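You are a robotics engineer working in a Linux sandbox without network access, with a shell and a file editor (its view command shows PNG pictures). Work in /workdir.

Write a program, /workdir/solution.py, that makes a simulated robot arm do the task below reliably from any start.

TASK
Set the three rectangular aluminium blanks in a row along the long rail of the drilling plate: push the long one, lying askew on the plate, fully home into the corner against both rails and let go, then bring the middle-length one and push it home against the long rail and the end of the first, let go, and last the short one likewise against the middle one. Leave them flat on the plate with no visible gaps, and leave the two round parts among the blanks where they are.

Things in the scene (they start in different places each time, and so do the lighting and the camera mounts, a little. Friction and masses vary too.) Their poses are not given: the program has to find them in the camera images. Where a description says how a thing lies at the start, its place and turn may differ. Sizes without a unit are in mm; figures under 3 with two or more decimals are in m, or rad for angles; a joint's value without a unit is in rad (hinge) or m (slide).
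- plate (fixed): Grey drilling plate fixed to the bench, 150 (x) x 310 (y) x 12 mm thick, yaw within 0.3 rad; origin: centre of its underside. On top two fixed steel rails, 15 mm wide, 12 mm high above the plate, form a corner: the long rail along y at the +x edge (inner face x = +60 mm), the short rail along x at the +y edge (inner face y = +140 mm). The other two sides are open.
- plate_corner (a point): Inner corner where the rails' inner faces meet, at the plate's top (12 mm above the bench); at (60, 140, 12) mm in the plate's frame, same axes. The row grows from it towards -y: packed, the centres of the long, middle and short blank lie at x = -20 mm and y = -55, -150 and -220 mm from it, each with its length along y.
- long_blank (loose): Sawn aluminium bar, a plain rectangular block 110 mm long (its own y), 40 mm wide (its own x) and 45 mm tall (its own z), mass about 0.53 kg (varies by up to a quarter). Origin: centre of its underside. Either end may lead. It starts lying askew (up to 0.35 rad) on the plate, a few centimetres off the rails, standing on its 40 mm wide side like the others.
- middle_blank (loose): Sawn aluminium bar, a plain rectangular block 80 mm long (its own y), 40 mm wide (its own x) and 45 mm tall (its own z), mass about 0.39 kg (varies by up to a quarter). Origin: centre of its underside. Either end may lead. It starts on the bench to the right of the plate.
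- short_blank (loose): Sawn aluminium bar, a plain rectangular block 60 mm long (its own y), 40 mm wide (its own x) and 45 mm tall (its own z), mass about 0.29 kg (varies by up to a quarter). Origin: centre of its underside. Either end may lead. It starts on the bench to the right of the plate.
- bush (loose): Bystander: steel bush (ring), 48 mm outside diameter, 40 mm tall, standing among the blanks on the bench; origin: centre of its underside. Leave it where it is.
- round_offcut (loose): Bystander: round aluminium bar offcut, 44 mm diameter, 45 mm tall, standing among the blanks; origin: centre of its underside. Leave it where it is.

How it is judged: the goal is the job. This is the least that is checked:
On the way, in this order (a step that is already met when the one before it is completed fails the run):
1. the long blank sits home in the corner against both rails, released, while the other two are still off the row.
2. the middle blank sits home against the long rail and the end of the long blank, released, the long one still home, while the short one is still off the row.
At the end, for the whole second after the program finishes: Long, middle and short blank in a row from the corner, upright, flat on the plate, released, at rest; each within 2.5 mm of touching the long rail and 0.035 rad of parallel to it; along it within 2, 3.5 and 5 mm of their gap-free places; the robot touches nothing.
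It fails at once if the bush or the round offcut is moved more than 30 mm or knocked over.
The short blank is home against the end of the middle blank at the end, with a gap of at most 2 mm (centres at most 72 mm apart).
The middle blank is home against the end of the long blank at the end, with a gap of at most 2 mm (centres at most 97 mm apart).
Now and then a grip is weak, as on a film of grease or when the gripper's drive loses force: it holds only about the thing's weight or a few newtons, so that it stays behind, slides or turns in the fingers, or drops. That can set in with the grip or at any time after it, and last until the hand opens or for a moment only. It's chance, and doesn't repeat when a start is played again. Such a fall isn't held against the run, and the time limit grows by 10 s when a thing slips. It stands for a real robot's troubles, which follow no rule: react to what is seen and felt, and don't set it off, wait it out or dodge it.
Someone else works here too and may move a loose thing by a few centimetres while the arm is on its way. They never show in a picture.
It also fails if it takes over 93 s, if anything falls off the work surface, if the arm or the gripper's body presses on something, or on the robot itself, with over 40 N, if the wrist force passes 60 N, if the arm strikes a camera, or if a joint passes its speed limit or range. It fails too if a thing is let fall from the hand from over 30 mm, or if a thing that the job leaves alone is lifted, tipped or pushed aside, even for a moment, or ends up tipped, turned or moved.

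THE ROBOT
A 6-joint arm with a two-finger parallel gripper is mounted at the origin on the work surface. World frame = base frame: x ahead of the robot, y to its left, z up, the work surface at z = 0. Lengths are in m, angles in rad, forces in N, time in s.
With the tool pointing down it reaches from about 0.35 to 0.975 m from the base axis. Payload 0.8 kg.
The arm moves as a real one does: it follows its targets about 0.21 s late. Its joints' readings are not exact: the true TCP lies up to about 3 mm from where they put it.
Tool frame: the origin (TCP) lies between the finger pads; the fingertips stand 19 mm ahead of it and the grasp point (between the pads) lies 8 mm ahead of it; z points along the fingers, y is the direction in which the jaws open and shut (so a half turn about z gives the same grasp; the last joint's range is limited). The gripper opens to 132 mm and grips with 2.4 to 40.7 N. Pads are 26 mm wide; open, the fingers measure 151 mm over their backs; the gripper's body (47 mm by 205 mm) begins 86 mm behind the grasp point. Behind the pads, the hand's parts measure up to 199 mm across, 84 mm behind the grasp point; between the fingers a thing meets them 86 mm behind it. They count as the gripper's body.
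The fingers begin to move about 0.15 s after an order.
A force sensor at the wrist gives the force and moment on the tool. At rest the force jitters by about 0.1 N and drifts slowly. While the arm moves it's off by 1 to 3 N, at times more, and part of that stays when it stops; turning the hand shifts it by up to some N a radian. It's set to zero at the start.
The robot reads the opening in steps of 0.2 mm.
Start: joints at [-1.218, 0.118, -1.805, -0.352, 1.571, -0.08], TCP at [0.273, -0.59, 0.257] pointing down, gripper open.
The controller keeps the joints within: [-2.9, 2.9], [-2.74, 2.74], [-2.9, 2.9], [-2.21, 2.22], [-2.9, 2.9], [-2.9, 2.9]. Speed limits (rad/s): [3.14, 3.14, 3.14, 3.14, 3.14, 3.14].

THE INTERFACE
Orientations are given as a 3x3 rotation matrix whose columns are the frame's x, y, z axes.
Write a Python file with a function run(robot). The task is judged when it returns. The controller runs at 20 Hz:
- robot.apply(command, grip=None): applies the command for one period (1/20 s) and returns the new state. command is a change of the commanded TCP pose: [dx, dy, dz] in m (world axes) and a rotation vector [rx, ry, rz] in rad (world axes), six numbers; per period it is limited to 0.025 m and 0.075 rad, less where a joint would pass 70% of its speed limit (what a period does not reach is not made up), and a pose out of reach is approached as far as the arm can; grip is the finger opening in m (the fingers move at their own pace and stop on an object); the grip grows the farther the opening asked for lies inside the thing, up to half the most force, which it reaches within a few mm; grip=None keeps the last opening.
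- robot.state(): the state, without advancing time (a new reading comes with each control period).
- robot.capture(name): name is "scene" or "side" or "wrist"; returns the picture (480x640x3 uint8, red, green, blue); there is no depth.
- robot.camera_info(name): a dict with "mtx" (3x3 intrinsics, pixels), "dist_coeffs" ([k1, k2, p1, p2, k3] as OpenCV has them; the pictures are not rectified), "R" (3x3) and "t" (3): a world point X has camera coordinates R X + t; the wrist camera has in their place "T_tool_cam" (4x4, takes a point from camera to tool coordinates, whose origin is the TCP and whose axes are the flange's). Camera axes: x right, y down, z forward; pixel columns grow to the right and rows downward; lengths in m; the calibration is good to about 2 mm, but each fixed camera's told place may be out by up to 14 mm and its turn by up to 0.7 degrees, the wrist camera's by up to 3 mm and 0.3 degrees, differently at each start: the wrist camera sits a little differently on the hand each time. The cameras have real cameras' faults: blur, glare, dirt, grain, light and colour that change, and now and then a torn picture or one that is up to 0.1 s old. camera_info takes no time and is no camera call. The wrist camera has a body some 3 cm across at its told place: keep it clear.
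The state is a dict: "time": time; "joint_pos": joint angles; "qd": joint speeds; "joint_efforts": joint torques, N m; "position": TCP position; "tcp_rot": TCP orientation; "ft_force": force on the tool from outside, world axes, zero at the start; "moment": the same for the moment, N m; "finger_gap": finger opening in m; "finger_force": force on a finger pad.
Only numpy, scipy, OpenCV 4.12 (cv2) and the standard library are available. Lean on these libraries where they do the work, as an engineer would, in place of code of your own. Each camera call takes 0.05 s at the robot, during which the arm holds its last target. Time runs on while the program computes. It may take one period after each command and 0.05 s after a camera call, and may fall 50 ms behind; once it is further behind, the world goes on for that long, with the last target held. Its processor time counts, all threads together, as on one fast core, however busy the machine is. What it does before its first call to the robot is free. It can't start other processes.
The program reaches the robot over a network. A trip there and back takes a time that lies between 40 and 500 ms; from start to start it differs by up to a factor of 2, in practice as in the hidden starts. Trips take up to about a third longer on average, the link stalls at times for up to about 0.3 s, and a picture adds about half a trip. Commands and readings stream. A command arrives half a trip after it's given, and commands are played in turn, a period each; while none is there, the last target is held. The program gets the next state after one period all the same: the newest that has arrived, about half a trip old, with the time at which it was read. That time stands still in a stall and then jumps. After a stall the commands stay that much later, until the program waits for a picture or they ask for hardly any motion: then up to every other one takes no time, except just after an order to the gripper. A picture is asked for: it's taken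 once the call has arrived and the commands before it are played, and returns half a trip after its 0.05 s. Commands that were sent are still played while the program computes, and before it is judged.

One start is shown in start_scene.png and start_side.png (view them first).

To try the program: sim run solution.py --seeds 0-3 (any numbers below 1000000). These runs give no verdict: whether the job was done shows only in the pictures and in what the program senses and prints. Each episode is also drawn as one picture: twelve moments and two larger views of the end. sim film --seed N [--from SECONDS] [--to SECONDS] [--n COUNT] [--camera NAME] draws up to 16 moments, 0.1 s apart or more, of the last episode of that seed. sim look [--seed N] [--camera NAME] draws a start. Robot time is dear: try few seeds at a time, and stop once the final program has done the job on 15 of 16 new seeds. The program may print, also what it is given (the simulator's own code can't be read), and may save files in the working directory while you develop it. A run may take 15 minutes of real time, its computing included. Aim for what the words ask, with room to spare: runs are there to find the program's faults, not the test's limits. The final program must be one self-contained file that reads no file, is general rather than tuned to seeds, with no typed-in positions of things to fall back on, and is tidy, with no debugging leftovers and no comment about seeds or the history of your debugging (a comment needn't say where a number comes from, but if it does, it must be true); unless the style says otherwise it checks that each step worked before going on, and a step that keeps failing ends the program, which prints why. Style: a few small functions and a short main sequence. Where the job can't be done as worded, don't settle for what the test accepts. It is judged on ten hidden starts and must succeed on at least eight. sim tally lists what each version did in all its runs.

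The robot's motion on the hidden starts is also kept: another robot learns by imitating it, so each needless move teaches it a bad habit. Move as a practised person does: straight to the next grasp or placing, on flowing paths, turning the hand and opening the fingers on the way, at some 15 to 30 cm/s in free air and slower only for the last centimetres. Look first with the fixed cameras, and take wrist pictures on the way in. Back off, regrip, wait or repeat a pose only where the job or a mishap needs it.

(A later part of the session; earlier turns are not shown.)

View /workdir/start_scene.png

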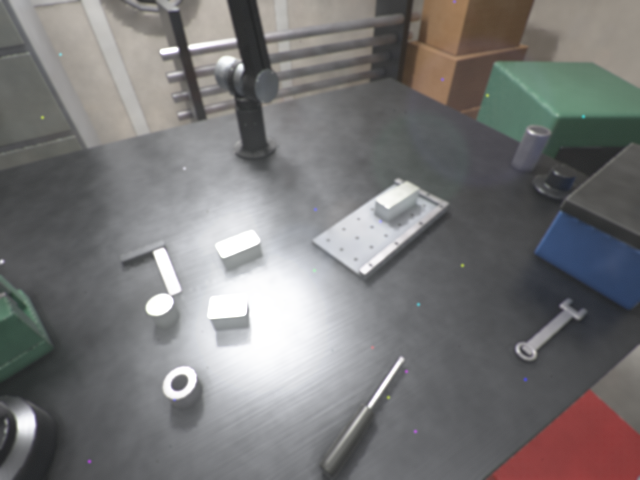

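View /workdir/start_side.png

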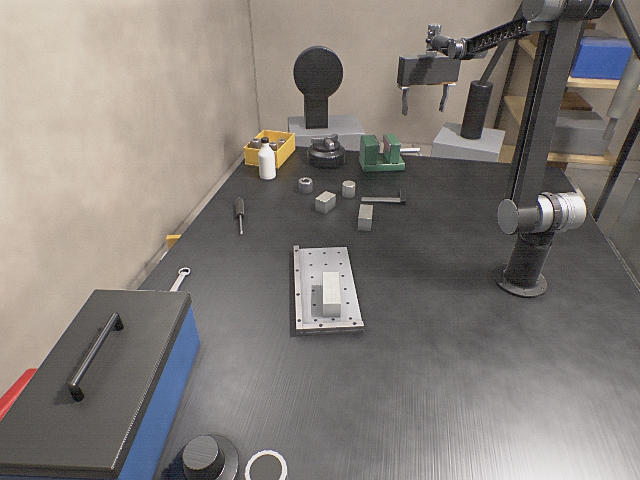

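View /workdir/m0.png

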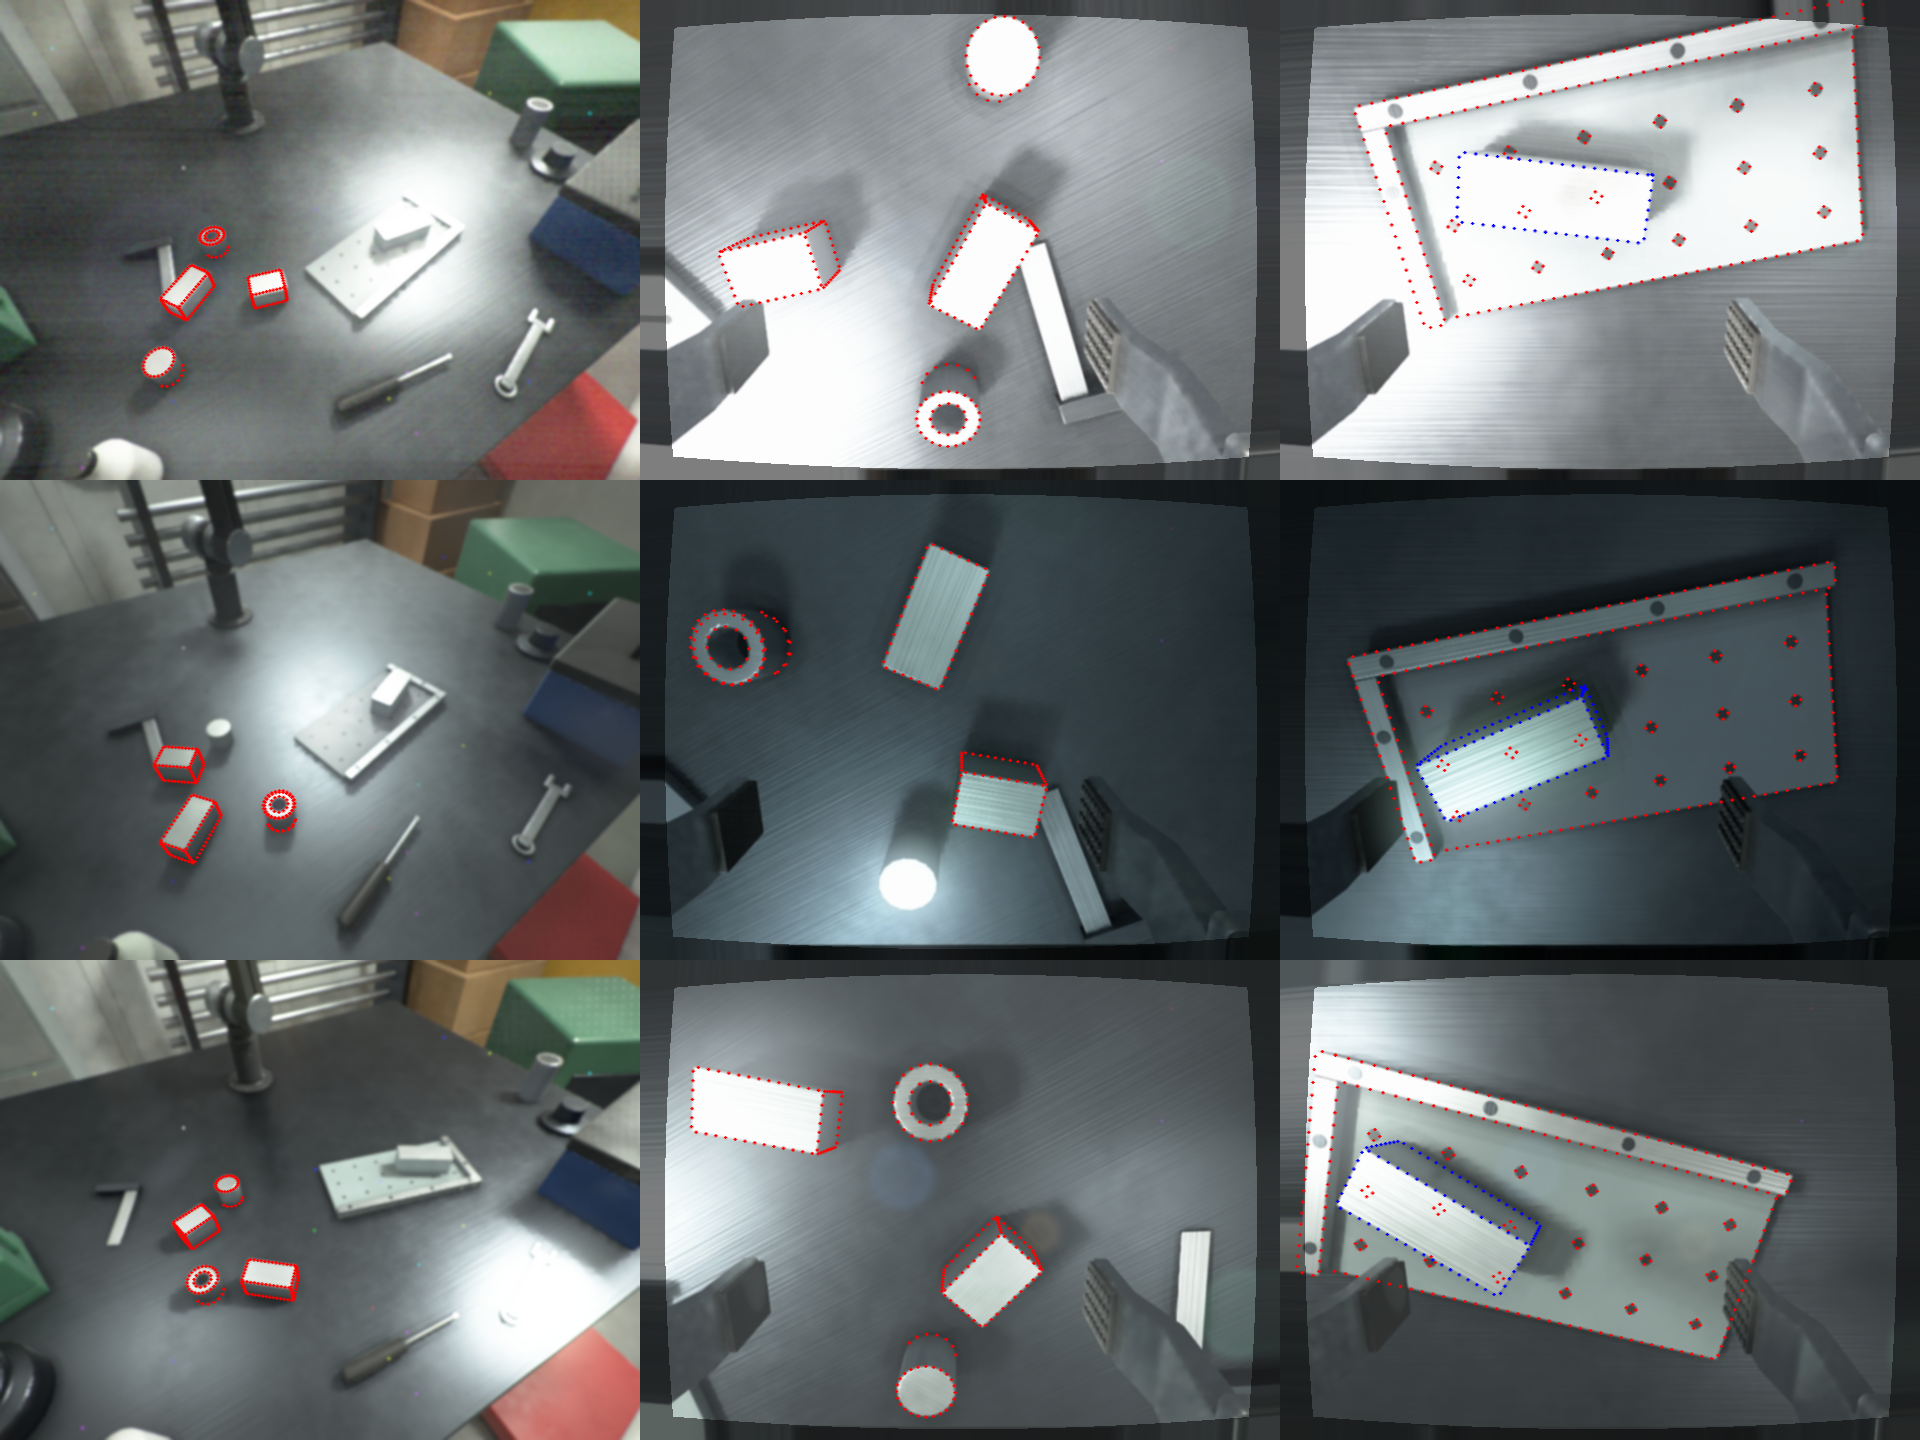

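```bash
cd /workdir; cat > p2.py <<'E'
import pickle
def down(a):
    c,s=np.cos(a),np.sin(a)
    return np.array([[c,s,0],[s,-c,0],[0,0,-1.]])
def run(robot):
    np.set_printoptions(precision=4,suppress=True,linewidth=200)
    I={n:robot.camera_info(n) for n in ("scene","side","wrist")};L=[];W=[]
    def fv(n):
        i=I[n];T=np.eye(4);T[:3,:3]=i['R'];T[:3,3]=i['t'];return View(robot.capture(n),i,np.linalg.inv(T))
    def wv():
        im=robot.capture('wrist');s=robot.state();W.append((im,s));T=np.eye(4);T[:3,:3]=s['tcp_rot'];T[:3,3]=s['position'];return View(im,I['wrist'],T@I['wrist']['T_tool_cam'])
    V=[fv('scene'),fv('side')]
    c=search(V,PLATE,0,(.35,-.15),(.8,.35),np.arange(-.32,.33,.04),cell=.004,slack=.016,count=1)[0][1].pose
    p=np.array([.273,-.59,.257]);a=-1.138;tag=''
    def step(q,b,g=None):
        nonlocal p,a
        s=robot.apply(np.r_[q-p,0,0,b-a],g);p,a=q,b;L.append((tag,p,a,s));return s
    def go(q,b,T,g=None,hold=6):
        u=np.linspace(0,1,int(T*20)+1)[1:]; u=u**3*(10-15*u+6*u*u);p0,a0=p,a
        for x in u: step(p0+(q-p0)*x,a0+(b-a0)*x,g)
        for i in range(hold): step(p,a)
    tag='travel';go(transform(c,[0,.04,.13]),yaw_of(c)-np.pi/2,3.,.08)
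    v=wv();c=search([v],PLATE,0,c[:2,3]-.03,c[:2,3]+.03,yaw_of(c)+np.arange(-3,4)*.02,spread=(.02,.02,.005,.01,.01,.1),count=1)[0][0].pose
    b=search([v],BLANK['long'],.012,c[:2,3]-.1,c[:2,3]+.1,yaw_of(c)+np.arange(-5,6)*.1,spread=NEAR,count=3)[0][0].pose
    print(c,b,np.linalg.inv(c)@b)
    tag='desc';go(np.r_[b[:2,3],.09],yaw_of(b)-np.pi/2,.6,hold=0);go(np.r_[b[:2,3],.05],a,.6)
    tag='close';go(p,a,.1,.03,hold=20);wv()
    tag='slide';q=transform(c,[.034,.075,0]);go(np.r_[q[:2],.05],yaw_of(c)-np.pi/2,1.,hold=10);wv()
    for tag,d in (('x',c[:3,0]),('y',c[:3,1]),('z',-UP)):
        f0=robot.state()['ft_force'];p0=p
        for i in range(40):
            s=step(p+d*.0008,a)
            if -(s['ft_force']-f0)@d>15:break
        go(p,a,.1,hold=10)
        if tag=='y':wv()
        go(p0,a,.8)
    tag='open';go(p,a,.1,.07,hold=12)
    tag='up';go(p+UP*.08,a,.7);wv()
    pickle.dump((L,W,I,c,b),open('data/p2.pkl','wb'))
E
cat part_vision.py p2.py > probe2.py; sim run probe2.py --seeds 1
python3 -c "
import pickle,numpy as np,cv2
np.set_printoptions(precision=1,suppress=True,linewidth=200,floatmode='fixed')
L,W,I,c,b=pickle.load(open('data/p2.pkl','rb'));R=c[:3,:3]
for i,(t,p,a,s) in enumerate(L):
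  if i>45 and i%2==0: print(t,round(s['time'],2),(p-c[:3,3])@R*1e3,(s['position']-c[:3,3])@R*1e3,'F',s['ft_force']@R,'tilt',s['tcp_rot'][:2,2]@R[:2,:2]*1e3,'yaw',round((np.arctan2(s['tcp_rot'][1,0],s['tcp_rot'][0,0])-a)*1e3),round(s['finger_gap']*1e3,1),round(s['finger_force'],1))
cv2.imwrite('m0.png',np.vstack([np.hstack([w[0] for w in W[:3]]),np.hstack([w[0] for w in W[2:5]])])[...,::-1])
"
```

View /workdir/m0.png

```text
seed 1: ran (20.22 s, 0.12 s of it while the program computed)
  peaks (forces smoothed over 0.04 s; joint_speed as a share of its limit): {'wrist_N': 42.65, 'joint_speed': 0.36}
  printed:
    [[ 0.9819 -0.1892  0.0004  0.5609]
     [ 0.1892  0.9819 -0.0009  0.0786]
     [-0.0003  0.001   1.      0.0019]
     [ 0.      0.      0.      1.    ]] [[ 0.9204 -0.3909 -0.0001  0.5466]
     [ 0.3909  0.9204 -0.0001  0.1365]
     [ 0.0001  0.0001  1.      0.0121]
     [ 0.      0.      0.      1.    ]] [[ 0.9778 -0.2097 -0.0003 -0.0031]
     [ 0.2097  0.9778  0.0009  0.0596]
     [ 0.0001 -0.001   1.      0.0102]
     [ 0.      0.      0.      1.    ]]
seed 1 drawn, picture: /workdir/pics/film_8_1.png
1 run
travel 2.73 [-36.6  -2.2 137.2] [-81.6 -65.5 150.6] F [-0.7 -0.6  1.4] tilt [-0.8  5.9] yaw 33 80.0 0.0
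travel 2.83 [-26.3  14.3 134.0] [-65.2 -37.6 145.7] F [0.0 0.1 0.7] tilt [0.1 8.7] yaw 29 80.0 0.0
travel 2.93 [-18.6  26.8 131.5] [-51.6 -13.4 140.9] F [-1.0  0.7  1.3] tilt [-1.0  9.4] yaw 25 80.0 0.0
travel 3.02 [-13.2  35.4 129.8] [-40.9   4.6 137.5] F [ 0.1 -0.8  0.2] tilt [-1.1  8.3] yaw 21 80.0 0.0
travel 3.13 [ -9.9  40.7 128.7] [-30.9  22.1 134.2] F [-1.1  0.4  0.9] tilt [-1.5  8.6] yaw 16 80.0 0.0
travel 3.23 [ -8.4  43.2 128.2] [-23.6  33.8 131.8] F [ 0.3  0.7 -1.1] tilt [-1.5  8.5] yaw 14 80.0 0.0
travel 3.33 [ -7.9  43.9 128.1] [-17.2  39.3 130.7] F [-1.0  0.3 -0.6] tilt [-0.3  4.1] yaw 9 80.0 0.0
travel 3.43 [ -7.9  43.9 128.1] [-12.9  42.5 129.8] F [-0.2  0.1  0.5] tilt [0.1 2.7] yaw 5 80.0 0.0
travel 3.53 [ -7.9  43.9 128.1] [-10.6  43.5 129.0] F [-0.7  0.5 -0.2] tilt [-0.3  1.6] yaw 2 80.0 0.0
travel 3.63 [ -7.9  43.9 128.1] [ -9.4  43.5 128.7] F [ 0.1  0.1 -0.4] tilt [-0.3  0.7] yaw 0 80.0 0.0
desc 3.89 [ -7.9  44.0 127.9] [ -8.5  43.4 128.5] F [-0.3  0.2 -0.3] tilt [-0.2  0.3] yaw -2 80.0 0.0
desc 3.99 [ -7.4  45.6 124.0] [ -8.3  43.4 128.5] F [-0.5  0.4 -0.2] tilt [-0.1  0.3] yaw -23 80.0 0.0
desc 4.09 [ -6.2  49.4 114.2] [ -8.1  43.4 128.3] F [-0.4  0.5 -0.4] tilt [ 0.5 -1.4] yaw -73 80.0 0.0
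desc 4.19 [ -4.8  54.2 102.0] [ -6.9  44.1 126.5] F [-0.9 -0.5  0.3] tilt [ 2.4 -3.9] yaw -123 80.0 0.0
desc 4.29 [-3.6 58.0 92.2] [ -4.7  45.6 121.5] F [-0.1  0.2  0.7] tilt [ 4.9 -9.0] yaw -140 80.0 0.0
desc 4.39 [-3.2 59.6 88.3] [ -1.7  49.1 114.0] F [-0.4 -0.1  1.5] tilt [ 7.7 -9.5] yaw -113 80.0 0.0
desc 4.49 [-3.1 59.6 87.9] [  0.8  53.4 106.0] F [0.4 0.9 0.8] tilt [10.1 -6.0] yaw -66 80.0 0.0
desc 4.59 [-3.1 59.6 83.9] [ 1.2 57.7 99.2] F [-0.0  0.1  0.5] tilt [9.2 2.0] yaw -32 80.0 0.0
desc 4.69 [-3.1 59.6 74.2] [ 0.3 58.7 94.3] F [ 0.4 -0.6 -0.3] tilt [7.4 0.3] yaw -14 80.0 0.0
desc 4.79 [-3.1 59.6 61.9] [-0.6 59.3 89.2] F [-0.1  0.2  0.8] tilt [6.1 0.2] yaw -6 80.0 0.0
desc 4.89 [-3.1 59.6 52.2] [-1.5 59.5 81.2] F [0.2 0.1 0.2] tilt [4.3 0.2] yaw -3 80.0 0.0
desc 4.99 [-3.1 59.6 48.3] [-2.6 59.6 70.5] F [-0.5 -0.3  0.9] tilt [1.3 0.3] yaw -1 80.0 0.0
desc 5.09 [-3.1 59.6 48.1] [-3.5 59.6 60.4] F [-0.2  0.5  0.4] tilt [-1.1  0.4] yaw -1 80.0 0.0
desc 5.19 [-3.1 59.6 48.1] [-3.8 59.6 53.8] F [0.0 0.1 0.7] tilt [-1.6  0.4] yaw 0 80.0 0.0
desc 5.29 [-3.1 59.6 48.1] [-3.5 59.6 50.9] F [-0.3  0.2  0.1] tilt [-0.3  0.4] yaw 0 80.0 0.0
close 5.39 [-3.1 59.6 48.1] [-3.3 59.6 49.8] F [-0.1  0.3  0.1] tilt [0.5 0.4] yaw 0 80.0 0.0
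close 5.49 [-3.1 59.6 48.1] [-3.3 59.6 49.2] F [0.2 0.0 0.2] tilt [0.7 0.3] yaw 0 80.0 0.0
close 5.59 [-3.1 59.6 48.1] [-3.3 59.6 49.0] F [0.1 0.3 0.3] tilt [0.7 0.4] yaw 0 78.5 0.0
close 5.69 [-3.1 59.6 48.1] [-3.4 59.6 48.8] F [-0.2  0.0  0.4] tilt [0.5 0.4] yaw 0 62.5 0.0
close 5.79 [-3.1 59.6 48.1] [-4.0 59.0 48.4] F [-3.4  0.3  0.1] tilt [-1.9 -2.7] yaw 0 42.5 0.0
close 5.89 [-3.1 59.6 48.1] [-3.9 58.6 48.3] F [-0.5  0.4 -0.4] tilt [-0.6 -4.0] yaw 4 40.0 20.3
close 5.99 [-3.1 59.6 48.1] [-3.8 58.6 48.3] F [-0.9  0.5  0.1] tilt [-0.5 -4.1] yaw 4 40.0 20.3
close 6.09 [-3.1 59.6 48.1] [-3.8 58.6 48.3] F [-0.1  0.6 -0.2] tilt [-0.6 -4.2] yaw 4 40.0 20.3
close 6.19 [-3.1 59.6 48.1] [-3.8 58.6 48.3] F [ 0.1  0.4 -0.4] tilt [-0.4 -4.2] yaw 4 40.0 20.3
close 6.29 [-3.1 59.6 48.1] [-3.8 58.6 48.3] F [-0.2  0.7 -0.3] tilt [-0.6 -4.3] yaw 4 40.0 20.3
close 6.39 [-3.1 59.6 48.1] [-3.8 58.6 48.3] F [-0.2  0.5 -0.1] tilt [-0.5 -4.2] yaw 4 40.0 20.3
slide 6.65 [-3.1 59.6 48.1] [-3.8 58.6 48.3] F [-0.2  0.6 -0.3] tilt [-0.5 -4.2] yaw 4 40.0 20.3
slide 6.75 [-2.1 60.0 48.1] [-3.8 58.6 48.3] F [ 0.0  0.6 -0.2] tilt [-0.5 -4.2] yaw 10 40.0 20.3
slide 6.85 [ 0.7 61.2 48.1] [-3.8 58.6 48.3] F [-0.2  0.5 -0.1] tilt [-0.5 -4.2] yaw 26 40.0 20.3
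slide 6.95 [ 5.6 63.2 48.1] [-3.5 58.7 48.3] F [-1.8  0.4  3.1] tilt [-0.1 -5.8] yaw 53 40.0 20.3
slide 7.05 [12.0 65.9 48.1] [-2.3 58.8 48.3] F [-2.5 -0.7  7.0] tilt [ 1.1 -7.2] yaw 77 40.0 20.3
slide 7.15 [18.9 68.8 48.1] [ 1.2 59.2 48.3] F [-2.9  0.8  7.7] tilt [ 1.6 -6.4] yaw 94 40.0 20.3
slide 7.25 [25.3 71.4 48.1] [ 6.3 59.6 48.3] F [-3.2 -0.4  6.9] tilt [ 1.6 -6.2] yaw 98 40.0 20.3
slide 7.35 [30.1 73.4 48.1] [12.5 60.1 48.3] F [-3.9 -0.8  7.3] tilt [ 1.7 -5.7] yaw 89 40.0 20.3
slide 7.45 [33.0 74.6 48.1] [18.8 61.3 48.3] F [-1.8 -0.9  7.1] tilt [ 1.9 -7.6] yaw 70 40.0 20.3
slide 7.55 [33.9 75.0 48.1] [24.2 63.6 48.3] F [-2.7 -1.5  6.3] tilt [ 2.0 -6.9] yaw 45 40.0 20.3
slide 7.65 [34.0 75.0 48.1] [28.2 65.2 48.4] F [-2.3 -1.7  6.4] tilt [ 2.1 -6.8] yaw 23 40.0 20.3
slide 7.75 [34.0 75.0 48.1] [30.6 66.1 48.4] F [-2.5 -1.8  7.2] tilt [ 2.2 -6.7] yaw 9 40.0 20.3
slide 7.85 [34.0 75.0 48.1] [31.7 66.6 48.4] F [-2.6 -0.6  6.6] tilt [ 2.2 -6.8] yaw 3 40.0 20.3
slide 7.95 [34.0 75.0 48.1] [32.2 66.8 48.4] F [-2.2 -1.3  6.7] tilt [ 2.1 -6.8] yaw 0 40.0 20.3
slide 8.05 [34.0 75.0 48.1] [32.4 66.8 48.4] F [-2.4 -1.0  6.7] tilt [ 2.1 -6.8] yaw -2 40.0 20.3
x 8.31 [34.8 75.0 48.1] [32.6 66.9 48.4] F [-2.4 -1.0  7.1] tilt [ 2.1 -6.8] yaw -3 40.0 20.3
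x 8.41 [36.4 75.0 48.1] [32.6 66.9 48.4] F [-2.8 -1.0  7.3] tilt [ 2.0 -6.8] yaw -3 40.0 20.3
x 8.51 [38.0 75.0 48.1] [33.2 67.1 48.3] F [-2.5 -1.0  7.0] tilt [ 2.1 -6.1] yaw -4 40.0 20.3
x 8.61 [39.6 75.0 48.1] [34.2 67.4 48.4] F [-2.7 -0.2  6.8] tilt [ 2.1 -5.4] yaw -4 40.0 20.3
x 8.71 [41.2 75.0 48.1] [35.6 67.7 48.3] F [-3.0 -0.7  6.8] tilt [ 2.0 -4.8] yaw -4 40.0 20.3
x 8.81 [42.8 75.0 48.1] [36.8 67.9 48.3] F [-4.4 -0.1  8.5] tilt [ 1.0 -4.4] yaw -5 40.0 20.3
x 8.91 [44.4 75.0 48.1] [36.9 67.9 48.3] F [-13.0  -0.5  15.9] tilt [-1.2 -6.3] yaw -5 40.0 20.3
x 9.01 [46.0 75.0 48.1] [37.0 67.9 48.2] F [-18.8  -1.0  21.2] tilt [-3.6 -9.2] yaw -4 40.0 20.3
x 9.11 [46.0 75.0 48.1] [37.0 67.9 48.1] F [-24.1  -1.7  26.8] tilt [ -6.5 -11.7] yaw -3 40.0 20.3
x 9.21 [46.0 75.0 48.1] [37.1 68.0 47.9] F [-27.5  -1.7  30.7] tilt [ -9.3 -17.0] yaw -2 40.0 20.2
x 9.31 [46.0 75.0 48.1] [37.1 68.0 47.9] F [-28.6  -1.5  31.1] tilt [-10.7 -19.8] yaw -1 40.0 20.2
x 9.41 [46.0 75.0 48.1] [37.1 68.0 47.9] F [-29.0  -1.5  31.7] tilt [-11.1 -19.8] yaw -1 40.0 20.2
x 9.51 [46.0 75.0 48.1] [37.1 68.0 47.9] F [-29.4  -1.7  31.7] tilt [-11.4 -19.8] yaw -1 40.0 20.2
x 9.61 [46.0 75.0 48.1] [37.1 68.0 47.9] F [-29.3  -1.5  31.7] tilt [-11.4 -19.8] yaw -1 40.0 20.2
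x 9.71 [45.8 75.0 48.1] [37.1 68.0 47.9] F [-29.2  -1.6  31.6] tilt [-11.5 -19.7] yaw -1 40.0 20.2
x 9.81 [44.7 75.0 48.1] [37.1 68.0 47.9] F [-29.3  -1.7  31.7] tilt [-11.5 -19.7] yaw -1 40.0 20.2
x 9.91 [42.7 75.0 48.1] [37.1 68.0 47.9] F [-29.3  -1.8  31.6] tilt [-11.5 -19.7] yaw -1 40.0 20.2
x 10.01 [40.0 75.0 48.1] [37.1 68.0 47.9] F [-29.3  -1.6  31.4] tilt [-11.5 -19.7] yaw -1 40.0 20.2
x 10.11 [37.3 75.0 48.1] [37.1 68.0 47.9] F [-29.2  -1.5  31.5] tilt [-11.4 -19.7] yaw -2 40.0 20.2
x 10.21 [35.2 75.0 48.1] [37.1 68.0 47.9] F [-23.1  -1.6  24.4] tilt [-10.7 -19.0] yaw -2 40.0 20.2
x 10.31 [34.2 75.0 48.1] [37.0 68.0 48.0] F [-14.8  -1.0  17.7] tilt [ -7.4 -15.7] yaw -3 40.0 20.1
x 10.41 [34.0 75.0 48.1] [36.9 68.0 48.0] F [-8.5 -0.6 12.8] tilt [ -3.8 -15.2] yaw -3 40.0 20.1
x 10.51 [34.0 75.0 48.1] [36.7 67.9 48.1] F [-4.8 -0.4  9.8] tilt [ -0.9 -13.8] yaw -3 40.0 20.2
x 10.61 [34.0 75.0 48.1] [36.7 67.9 48.1] F [-3.5 -0.1  8.2] tilt [  0.7 -13.7] yaw -3 40.0 20.2
x 10.71 [34.0 75.0 48.1] [36.6 67.9 48.1] F [-2.9 -0.2  7.8] tilt [  1.4 -13.3] yaw -3 40.0 20.2
y 10.81 [34.0 76.6 48.1] [36.6 67.9 48.1] F [-3.0 -0.3  7.6] tilt [  1.7 -13.3] yaw -3 40.0 20.2
y 10.91 [34.0 78.2 48.1] [36.6 67.9 48.1] F [-2.5 -0.3  7.6] tilt [  1.7 -13.3] yaw -3 40.0 20.2
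y 11.01 [34.0 79.8 48.1] [36.6 67.9 48.1] F [-2.9 -0.3  7.5] tilt [  1.8 -13.3] yaw -3 40.0 20.2
y 11.11 [34.0 81.4 48.1] [36.6 67.9 48.1] F [-2.6 -0.4  7.7] tilt [  1.8 -13.8] yaw -3 40.0 20.2
y 11.21 [34.0 83.0 48.1] [36.6 68.0 48.1] F [-2.2 -1.9  7.0] tilt [  1.9 -17.7] yaw -3 40.0 20.2
y 11.31 [34.0 84.6 48.1] [36.6 68.1 48.2] F [-1.4 -2.7  5.5] tilt [  2.1 -20.8] yaw -3 40.0 20.2
y 11.41 [34.0 86.2 48.1] [36.5 69.4 48.2] F [-1.0 -2.6  5.1] tilt [  2.2 -20.3] yaw -4 40.0 20.2
y 11.51 [34.0 87.8 48.1] [36.5 71.2 48.2] F [-0.6 -2.7  4.8] tilt [  2.5 -19.4] yaw -5 40.0 20.2
y 11.61 [34.0 89.4 48.1] [36.4 73.0 48.2] F [-1.2 -2.5  4.7] tilt [  2.6 -19.6] yaw -6 40.0 20.2
y 11.71 [34.0 91.0 48.1] [36.2 77.8 48.2] F [-0.4 -2.5  4.0] tilt [  3.0 -14.0] yaw -6 40.0 20.2
y 11.81 [34.0 92.6 48.1] [35.8 82.2 48.2] F [-0.1 -1.8  3.9] tilt [  2.5 -11.6] yaw -4 40.0 20.2
y 11.91 [34.0 94.2 48.1] [35.0 85.2 48.2] F [ 1.1 -2.6  3.3] tilt [  1.9 -13.5] yaw -3 40.0 20.2
y 12.01 [34.0 95.8 48.1] [34.7 85.2 48.2] F [ 2.2 -5.6  2.0] tilt [  1.4 -18.3] yaw -3 40.0 20.2
y 12.11 [34.0 97.4 48.1] [34.5 85.3 48.2] F [ 1.6 -6.6  2.0] tilt [  1.1 -22.5] yaw -5 40.0 20.2
y 12.21 [34.0 99.0 48.1] [34.4 85.4 48.3] F [ 1.5 -6.9  2.9] tilt [  1.3 -26.5] yaw -5 40.0 20.2
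y 12.31 [ 34.0 100.6  48.1] [34.4 85.5 48.4] F [ 1.2 -7.7  3.4] tilt [  1.5 -30.4] yaw -5 40.0 20.2
y 12.41 [ 34.0 102.2  48.1] [34.4 85.6 48.5] F [ 0.5 -8.6  4.0] tilt [  1.8 -34.3] yaw -6 40.0 20.2
y 12.51 [ 34.0 103.8  48.1] [34.4 85.7 48.6] F [ 0.5 -8.8  5.0] tilt [  2.1 -38.7] yaw -6 40.0 20.2
y 12.61 [ 34.0 105.4  48.1] [34.4 85.8 48.7] F [ 0.9 -9.0  4.5] tilt [  2.4 -43.1] yaw -7 40.0 20.3
y 12.71 [ 34.0 107.0  48.1] [34.3 85.9 48.8] F [ 0.5 -9.9  5.7] tilt [  2.7 -47.5] yaw -7 40.0 20.3
y 12.81 [ 34.0 107.0  48.1] [34.3 86.0 48.9] F [  0.4 -10.1   5.1] tilt [  3.0 -52.0] yaw -8 40.0 20.3
y 12.91 [ 34.0 107.0  48.1] [34.3 86.1 49.0] F [  0.8 -10.8   4.9] tilt [  3.4 -55.9] yaw -9 40.0 20.3
y 13.01 [ 34.0 107.0  48.1] [34.3 86.1 49.1] F [  0.3 -11.4   5.6] tilt [  3.4 -57.7] yaw -9 40.0 20.3
y 13.11 [ 34.0 107.0  48.1] [34.3 86.1 49.1] F [  0.6 -10.9   5.3] tilt [  3.4 -58.5] yaw -9 40.0 20.3
y 13.21 [ 34.0 107.0  48.1] [34.3 86.1 49.1] F [  0.4 -11.2   5.8] tilt [  3.5 -58.7] yaw -9 40.0 20.3
y 13.31 [ 34.0 107.0  48.1] [34.3 86.1 49.1] F [  0.7 -11.2   5.5] tilt [  3.5 -58.7] yaw -9 40.0 20.3
y 13.56 [ 34.0 106.5  48.1] [34.3 86.1 49.1] F [  0.6 -11.1   5.6] tilt [  3.5 -58.7] yaw -9 40.0 20.3
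y 13.66 [ 34.0 103.7  48.1] [34.3 86.1 49.1] F [  0.5 -11.1   5.5] tilt [  3.5 -58.7] yaw -9 40.0 20.3
y 13.76 [34.0 98.2 48.1] [34.3 86.1 49.1] F [  0.4 -11.1   5.7] tilt [  3.5 -58.7] yaw -9 40.0 20.3
y 13.86 [34.0 91.0 48.1] [34.3 86.2 49.1] F [  1.1 -10.7   4.7] tilt [  3.6 -58.6] yaw -8 40.0 20.3
y 13.96 [34.0 83.9 48.1] [34.4 86.0 48.9] F [ 1.8 -9.2  3.2] tilt [  3.1 -51.9] yaw -7 40.0 20.3
y 14.06 [34.0 78.4 48.1] [34.1 85.5 48.2] F [ 2.4 -7.5  1.7] tilt [  0.8 -37.8] yaw -11 40.0 20.3
y 14.16 [34.0 75.6 48.1] [33.7 85.4 48.0] F [ 1.7 -3.5  2.7] tilt [ -0.4 -22.0] yaw -5 40.0 20.3
y 14.26 [34.0 75.0 48.1] [33.4 85.3 48.0] F [ 1.0 -2.1  2.4] tilt [-0.6 -3.4] yaw -4 40.0 20.3
y 14.36 [34.0 75.0 48.1] [33.0 85.1 48.0] F [-0.4 -0.0  2.8] tilt [-1.3 10.2] yaw 3 40.0 20.3
y 14.46 [34.0 75.0 48.1] [32.6 84.8 48.0] F [-0.4  1.1  2.1] tilt [-1.8 14.3] yaw 12 40.0 20.3
y 14.56 [34.0 75.0 48.1] [32.6 84.8 48.0] F [0.7 0.3 1.5] tilt [-1.6 10.8] yaw 13 40.0 20.3
z 14.66 [34.0 75.0 46.5] [32.5 84.8 48.0] F [0.5 0.7 1.7] tilt [-1.7 10.5] yaw 14 40.0 20.3
z 14.76 [34.0 75.0 44.9] [32.8 84.4 48.2] F [-0.2  2.2  2.8] tilt [-1.1 18.0] yaw 9 40.0 20.3
z 14.86 [34.0 75.0 43.3] [32.9 81.0 48.0] F [-0.6  1.3  2.7] tilt [-0.6 12.2] yaw 7 40.0 20.3
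z 14.96 [34.0 75.0 41.7] [33.1 78.9 47.9] F [-1.0  1.4  1.7] tilt [ 1.4 11.2] yaw 4 40.0 20.3
z 15.06 [34.0 75.0 40.1] [33.8 77.6 47.9] F [-1.6  1.5  4.7] tilt [3.9 9.6] yaw -4 40.0 20.3
z 15.16 [34.0 75.0 38.5] [35.4 76.6 48.0] F [-3.3  0.8  8.9] tilt [8.7 8.8] yaw -11 40.0 20.3
z 15.26 [34.0 75.0 36.9] [36.5 76.3 48.0] F [-5.3  1.2 12.6] tilt [12.2  8.7] yaw -5 40.0 20.3
z 15.36 [34.0 75.0 36.1] [36.6 76.3 47.9] F [-11.9   0.7  20.9] tilt [12.8  8.1] yaw -4 40.0 20.4
z 15.46 [34.0 75.0 36.1] [36.7 76.3 47.8] F [-17.7   0.6  28.7] tilt [13.4  7.5] yaw -4 40.0 20.4
z 15.53 [34.0 75.0 36.1] [36.8 76.3 47.6] F [-18.7   0.9  28.5] tilt [14.1  7.2] yaw -4 40.0 20.5
z 15.66 [34.0 75.0 36.1] [36.8 76.3 47.6] F [-19.7   0.9  29.8] tilt [14.6  7.0] yaw -4 40.0 20.5
z 15.76 [34.0 75.0 36.1] [36.8 76.3 47.6] F [-20.0   0.9  29.8] tilt [14.7  7.0] yaw -4 40.0 20.5
z 15.86 [34.0 75.0 36.1] [36.8 76.3 47.6] F [-20.2   1.1  29.9] tilt [14.8  7.0] yaw -4 40.0 20.5
z 15.96 [34.0 75.0 36.1] [36.8 76.3 47.6] F [-20.4   0.9  30.1] tilt [14.8  7.0] yaw -4 40.0 20.5
z 16.06 [34.0 75.0 36.7] [36.8 76.3 47.6] F [-20.1   0.7  29.7] tilt [14.8  7.0] yaw -4 40.0 20.5
z 16.16 [34.0 75.0 38.2] [36.8 76.3 47.6] F [-20.1   0.8  29.7] tilt [14.8  7.0] yaw -4 40.0 20.5
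z 16.26 [34.0 75.0 40.7] [36.8 76.3 47.6] F [-20.2   0.7  30.0] tilt [14.8  7.1] yaw -4 40.0 20.5
z 16.35 [34.0 75.0 43.5] [36.8 76.3 47.6] F [-20.2   0.8  29.8] tilt [14.8  7.1] yaw -4 40.0 20.5
z 16.46 [34.0 75.0 45.9] [36.8 76.3 47.6] F [-17.5   0.7  26.8] tilt [14.0  7.2] yaw -4 40.0 20.5
z 16.56 [34.0 75.0 47.5] [36.7 76.3 47.7] F [-8.4  1.1 16.2] tilt [13.1  7.9] yaw -4 40.0 20.4
z 16.66 [34.0 75.0 48.0] [36.7 76.3 47.7] F [-1.2  1.5  8.3] tilt [12.1  8.5] yaw -4 40.0 20.4
z 16.76 [34.0 75.0 48.1] [36.3 76.0 47.8] F [1.1 1.0 5.2] tilt [9.9 7.9] yaw -5 40.0 20.3
z 16.86 [34.0 75.0 48.1] [35.5 75.6 47.8] F [1.4 1.1 3.9] tilt [7.1 7.4] yaw -3 40.0 20.3
z 16.96 [34.0 75.0 48.1] [34.7 75.2 47.8] F [1.4 0.5 4.4] tilt [3.8 6.1] yaw -1 40.0 20.3
open 17.06 [34.0 75.0 48.1] [34.1 75.1 47.9] F [0.9 0.4 4.2] tilt [1.6 5.2] yaw -2 40.0 20.3
open 17.16 [34.0 75.0 48.1] [33.7 74.9 47.9] F [1.1 0.9 4.1] tilt [0.2 4.6] yaw -3 40.0 20.3
open 17.26 [34.0 75.0 48.1] [33.4 74.7 47.8] F [0.5 2.6 3.1] tilt [-1.0  3.2] yaw -4 40.2 0.0
open 17.36 [34.0 75.0 48.1] [28.2 69.9 43.2] F [-8.9 -0.5  9.5] tilt [-17.8 -12.0] yaw 0 54.1 5.8
open 17.46 [34.0 75.0 48.1] [30.8 68.0 46.1] F [-0.2 -0.1  2.6] tilt [ -9.3 -14.3] yaw -4 67.7 0.0
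open 17.56 [34.0 75.0 48.1] [28.7 67.6 44.0] F [-1.4  0.2 -0.2] tilt [-15.8 -13.1] yaw -9 69.7 0.0
open 17.66 [34.0 75.0 48.1] [30.9 68.0 45.8] F [-0.0  0.1  0.6] tilt [-10.2 -12.2] yaw -8 69.9 0.0
up 17.76 [34.0 75.0 48.3] [28.9 68.8 44.0] F [-0.3  0.4 -0.5] tilt [-15.6 -13.6] yaw -6 70.1 0.0
up 17.86 [34.0 75.1 53.6] [30.5 70.8 45.7] F [1.2 0.3 1.4] tilt [-10.7 -11.2] yaw -4 70.1 0.0
up 17.96 [34.0 75.1 67.8] [28.8 72.1 44.2] F [-0.9  0.3 -0.9] tilt [-15.0 -10.7] yaw -2 70.1 0.0
up 18.06 [34.0 75.1 88.1] [30.3 73.4 48.2] F [ 0.4  0.3 -0.2] tilt [-10.0  -7.3] yaw -1 70.1 0.0
up 18.16 [ 34.0  75.1 108.4] [30.5 74.3 56.6] F [-0.5  0.1 -0.3] tilt [-9.6 -4.5] yaw 0 70.1 0.0
up 18.26 [ 34.0  75.1 122.5] [32.0 74.6 72.3] F [0.8 0.2 0.5] tilt [-5.5 -3.9] yaw 0 70.1 0.0
up 18.36 [ 34.0  75.1 127.8] [33.0 74.7 90.5] F [-0.2 -0.1  0.3] tilt [-2.9 -4.0] yaw 0 70.1 0.0
up 18.46 [ 34.0  75.1 128.1] [ 33.6  74.7 107.4] F [-0.6 -0.3  0.7] tilt [-0.2 -4.1] yaw 0 70.1 0.0
up 18.56 [ 34.0  75.1 128.1] [ 33.9  75.0 118.9] F [-0.8 -0.4  0.5] tilt [ 1.4 -3.0] yaw 0 70.1 0.0
up 18.66 [ 34.0  75.1 128.1] [ 33.3  75.2 124.0] F [-0.1 -0.3  0.4] tilt [-0.2 -2.0] yaw 1 70.1 0.0
```

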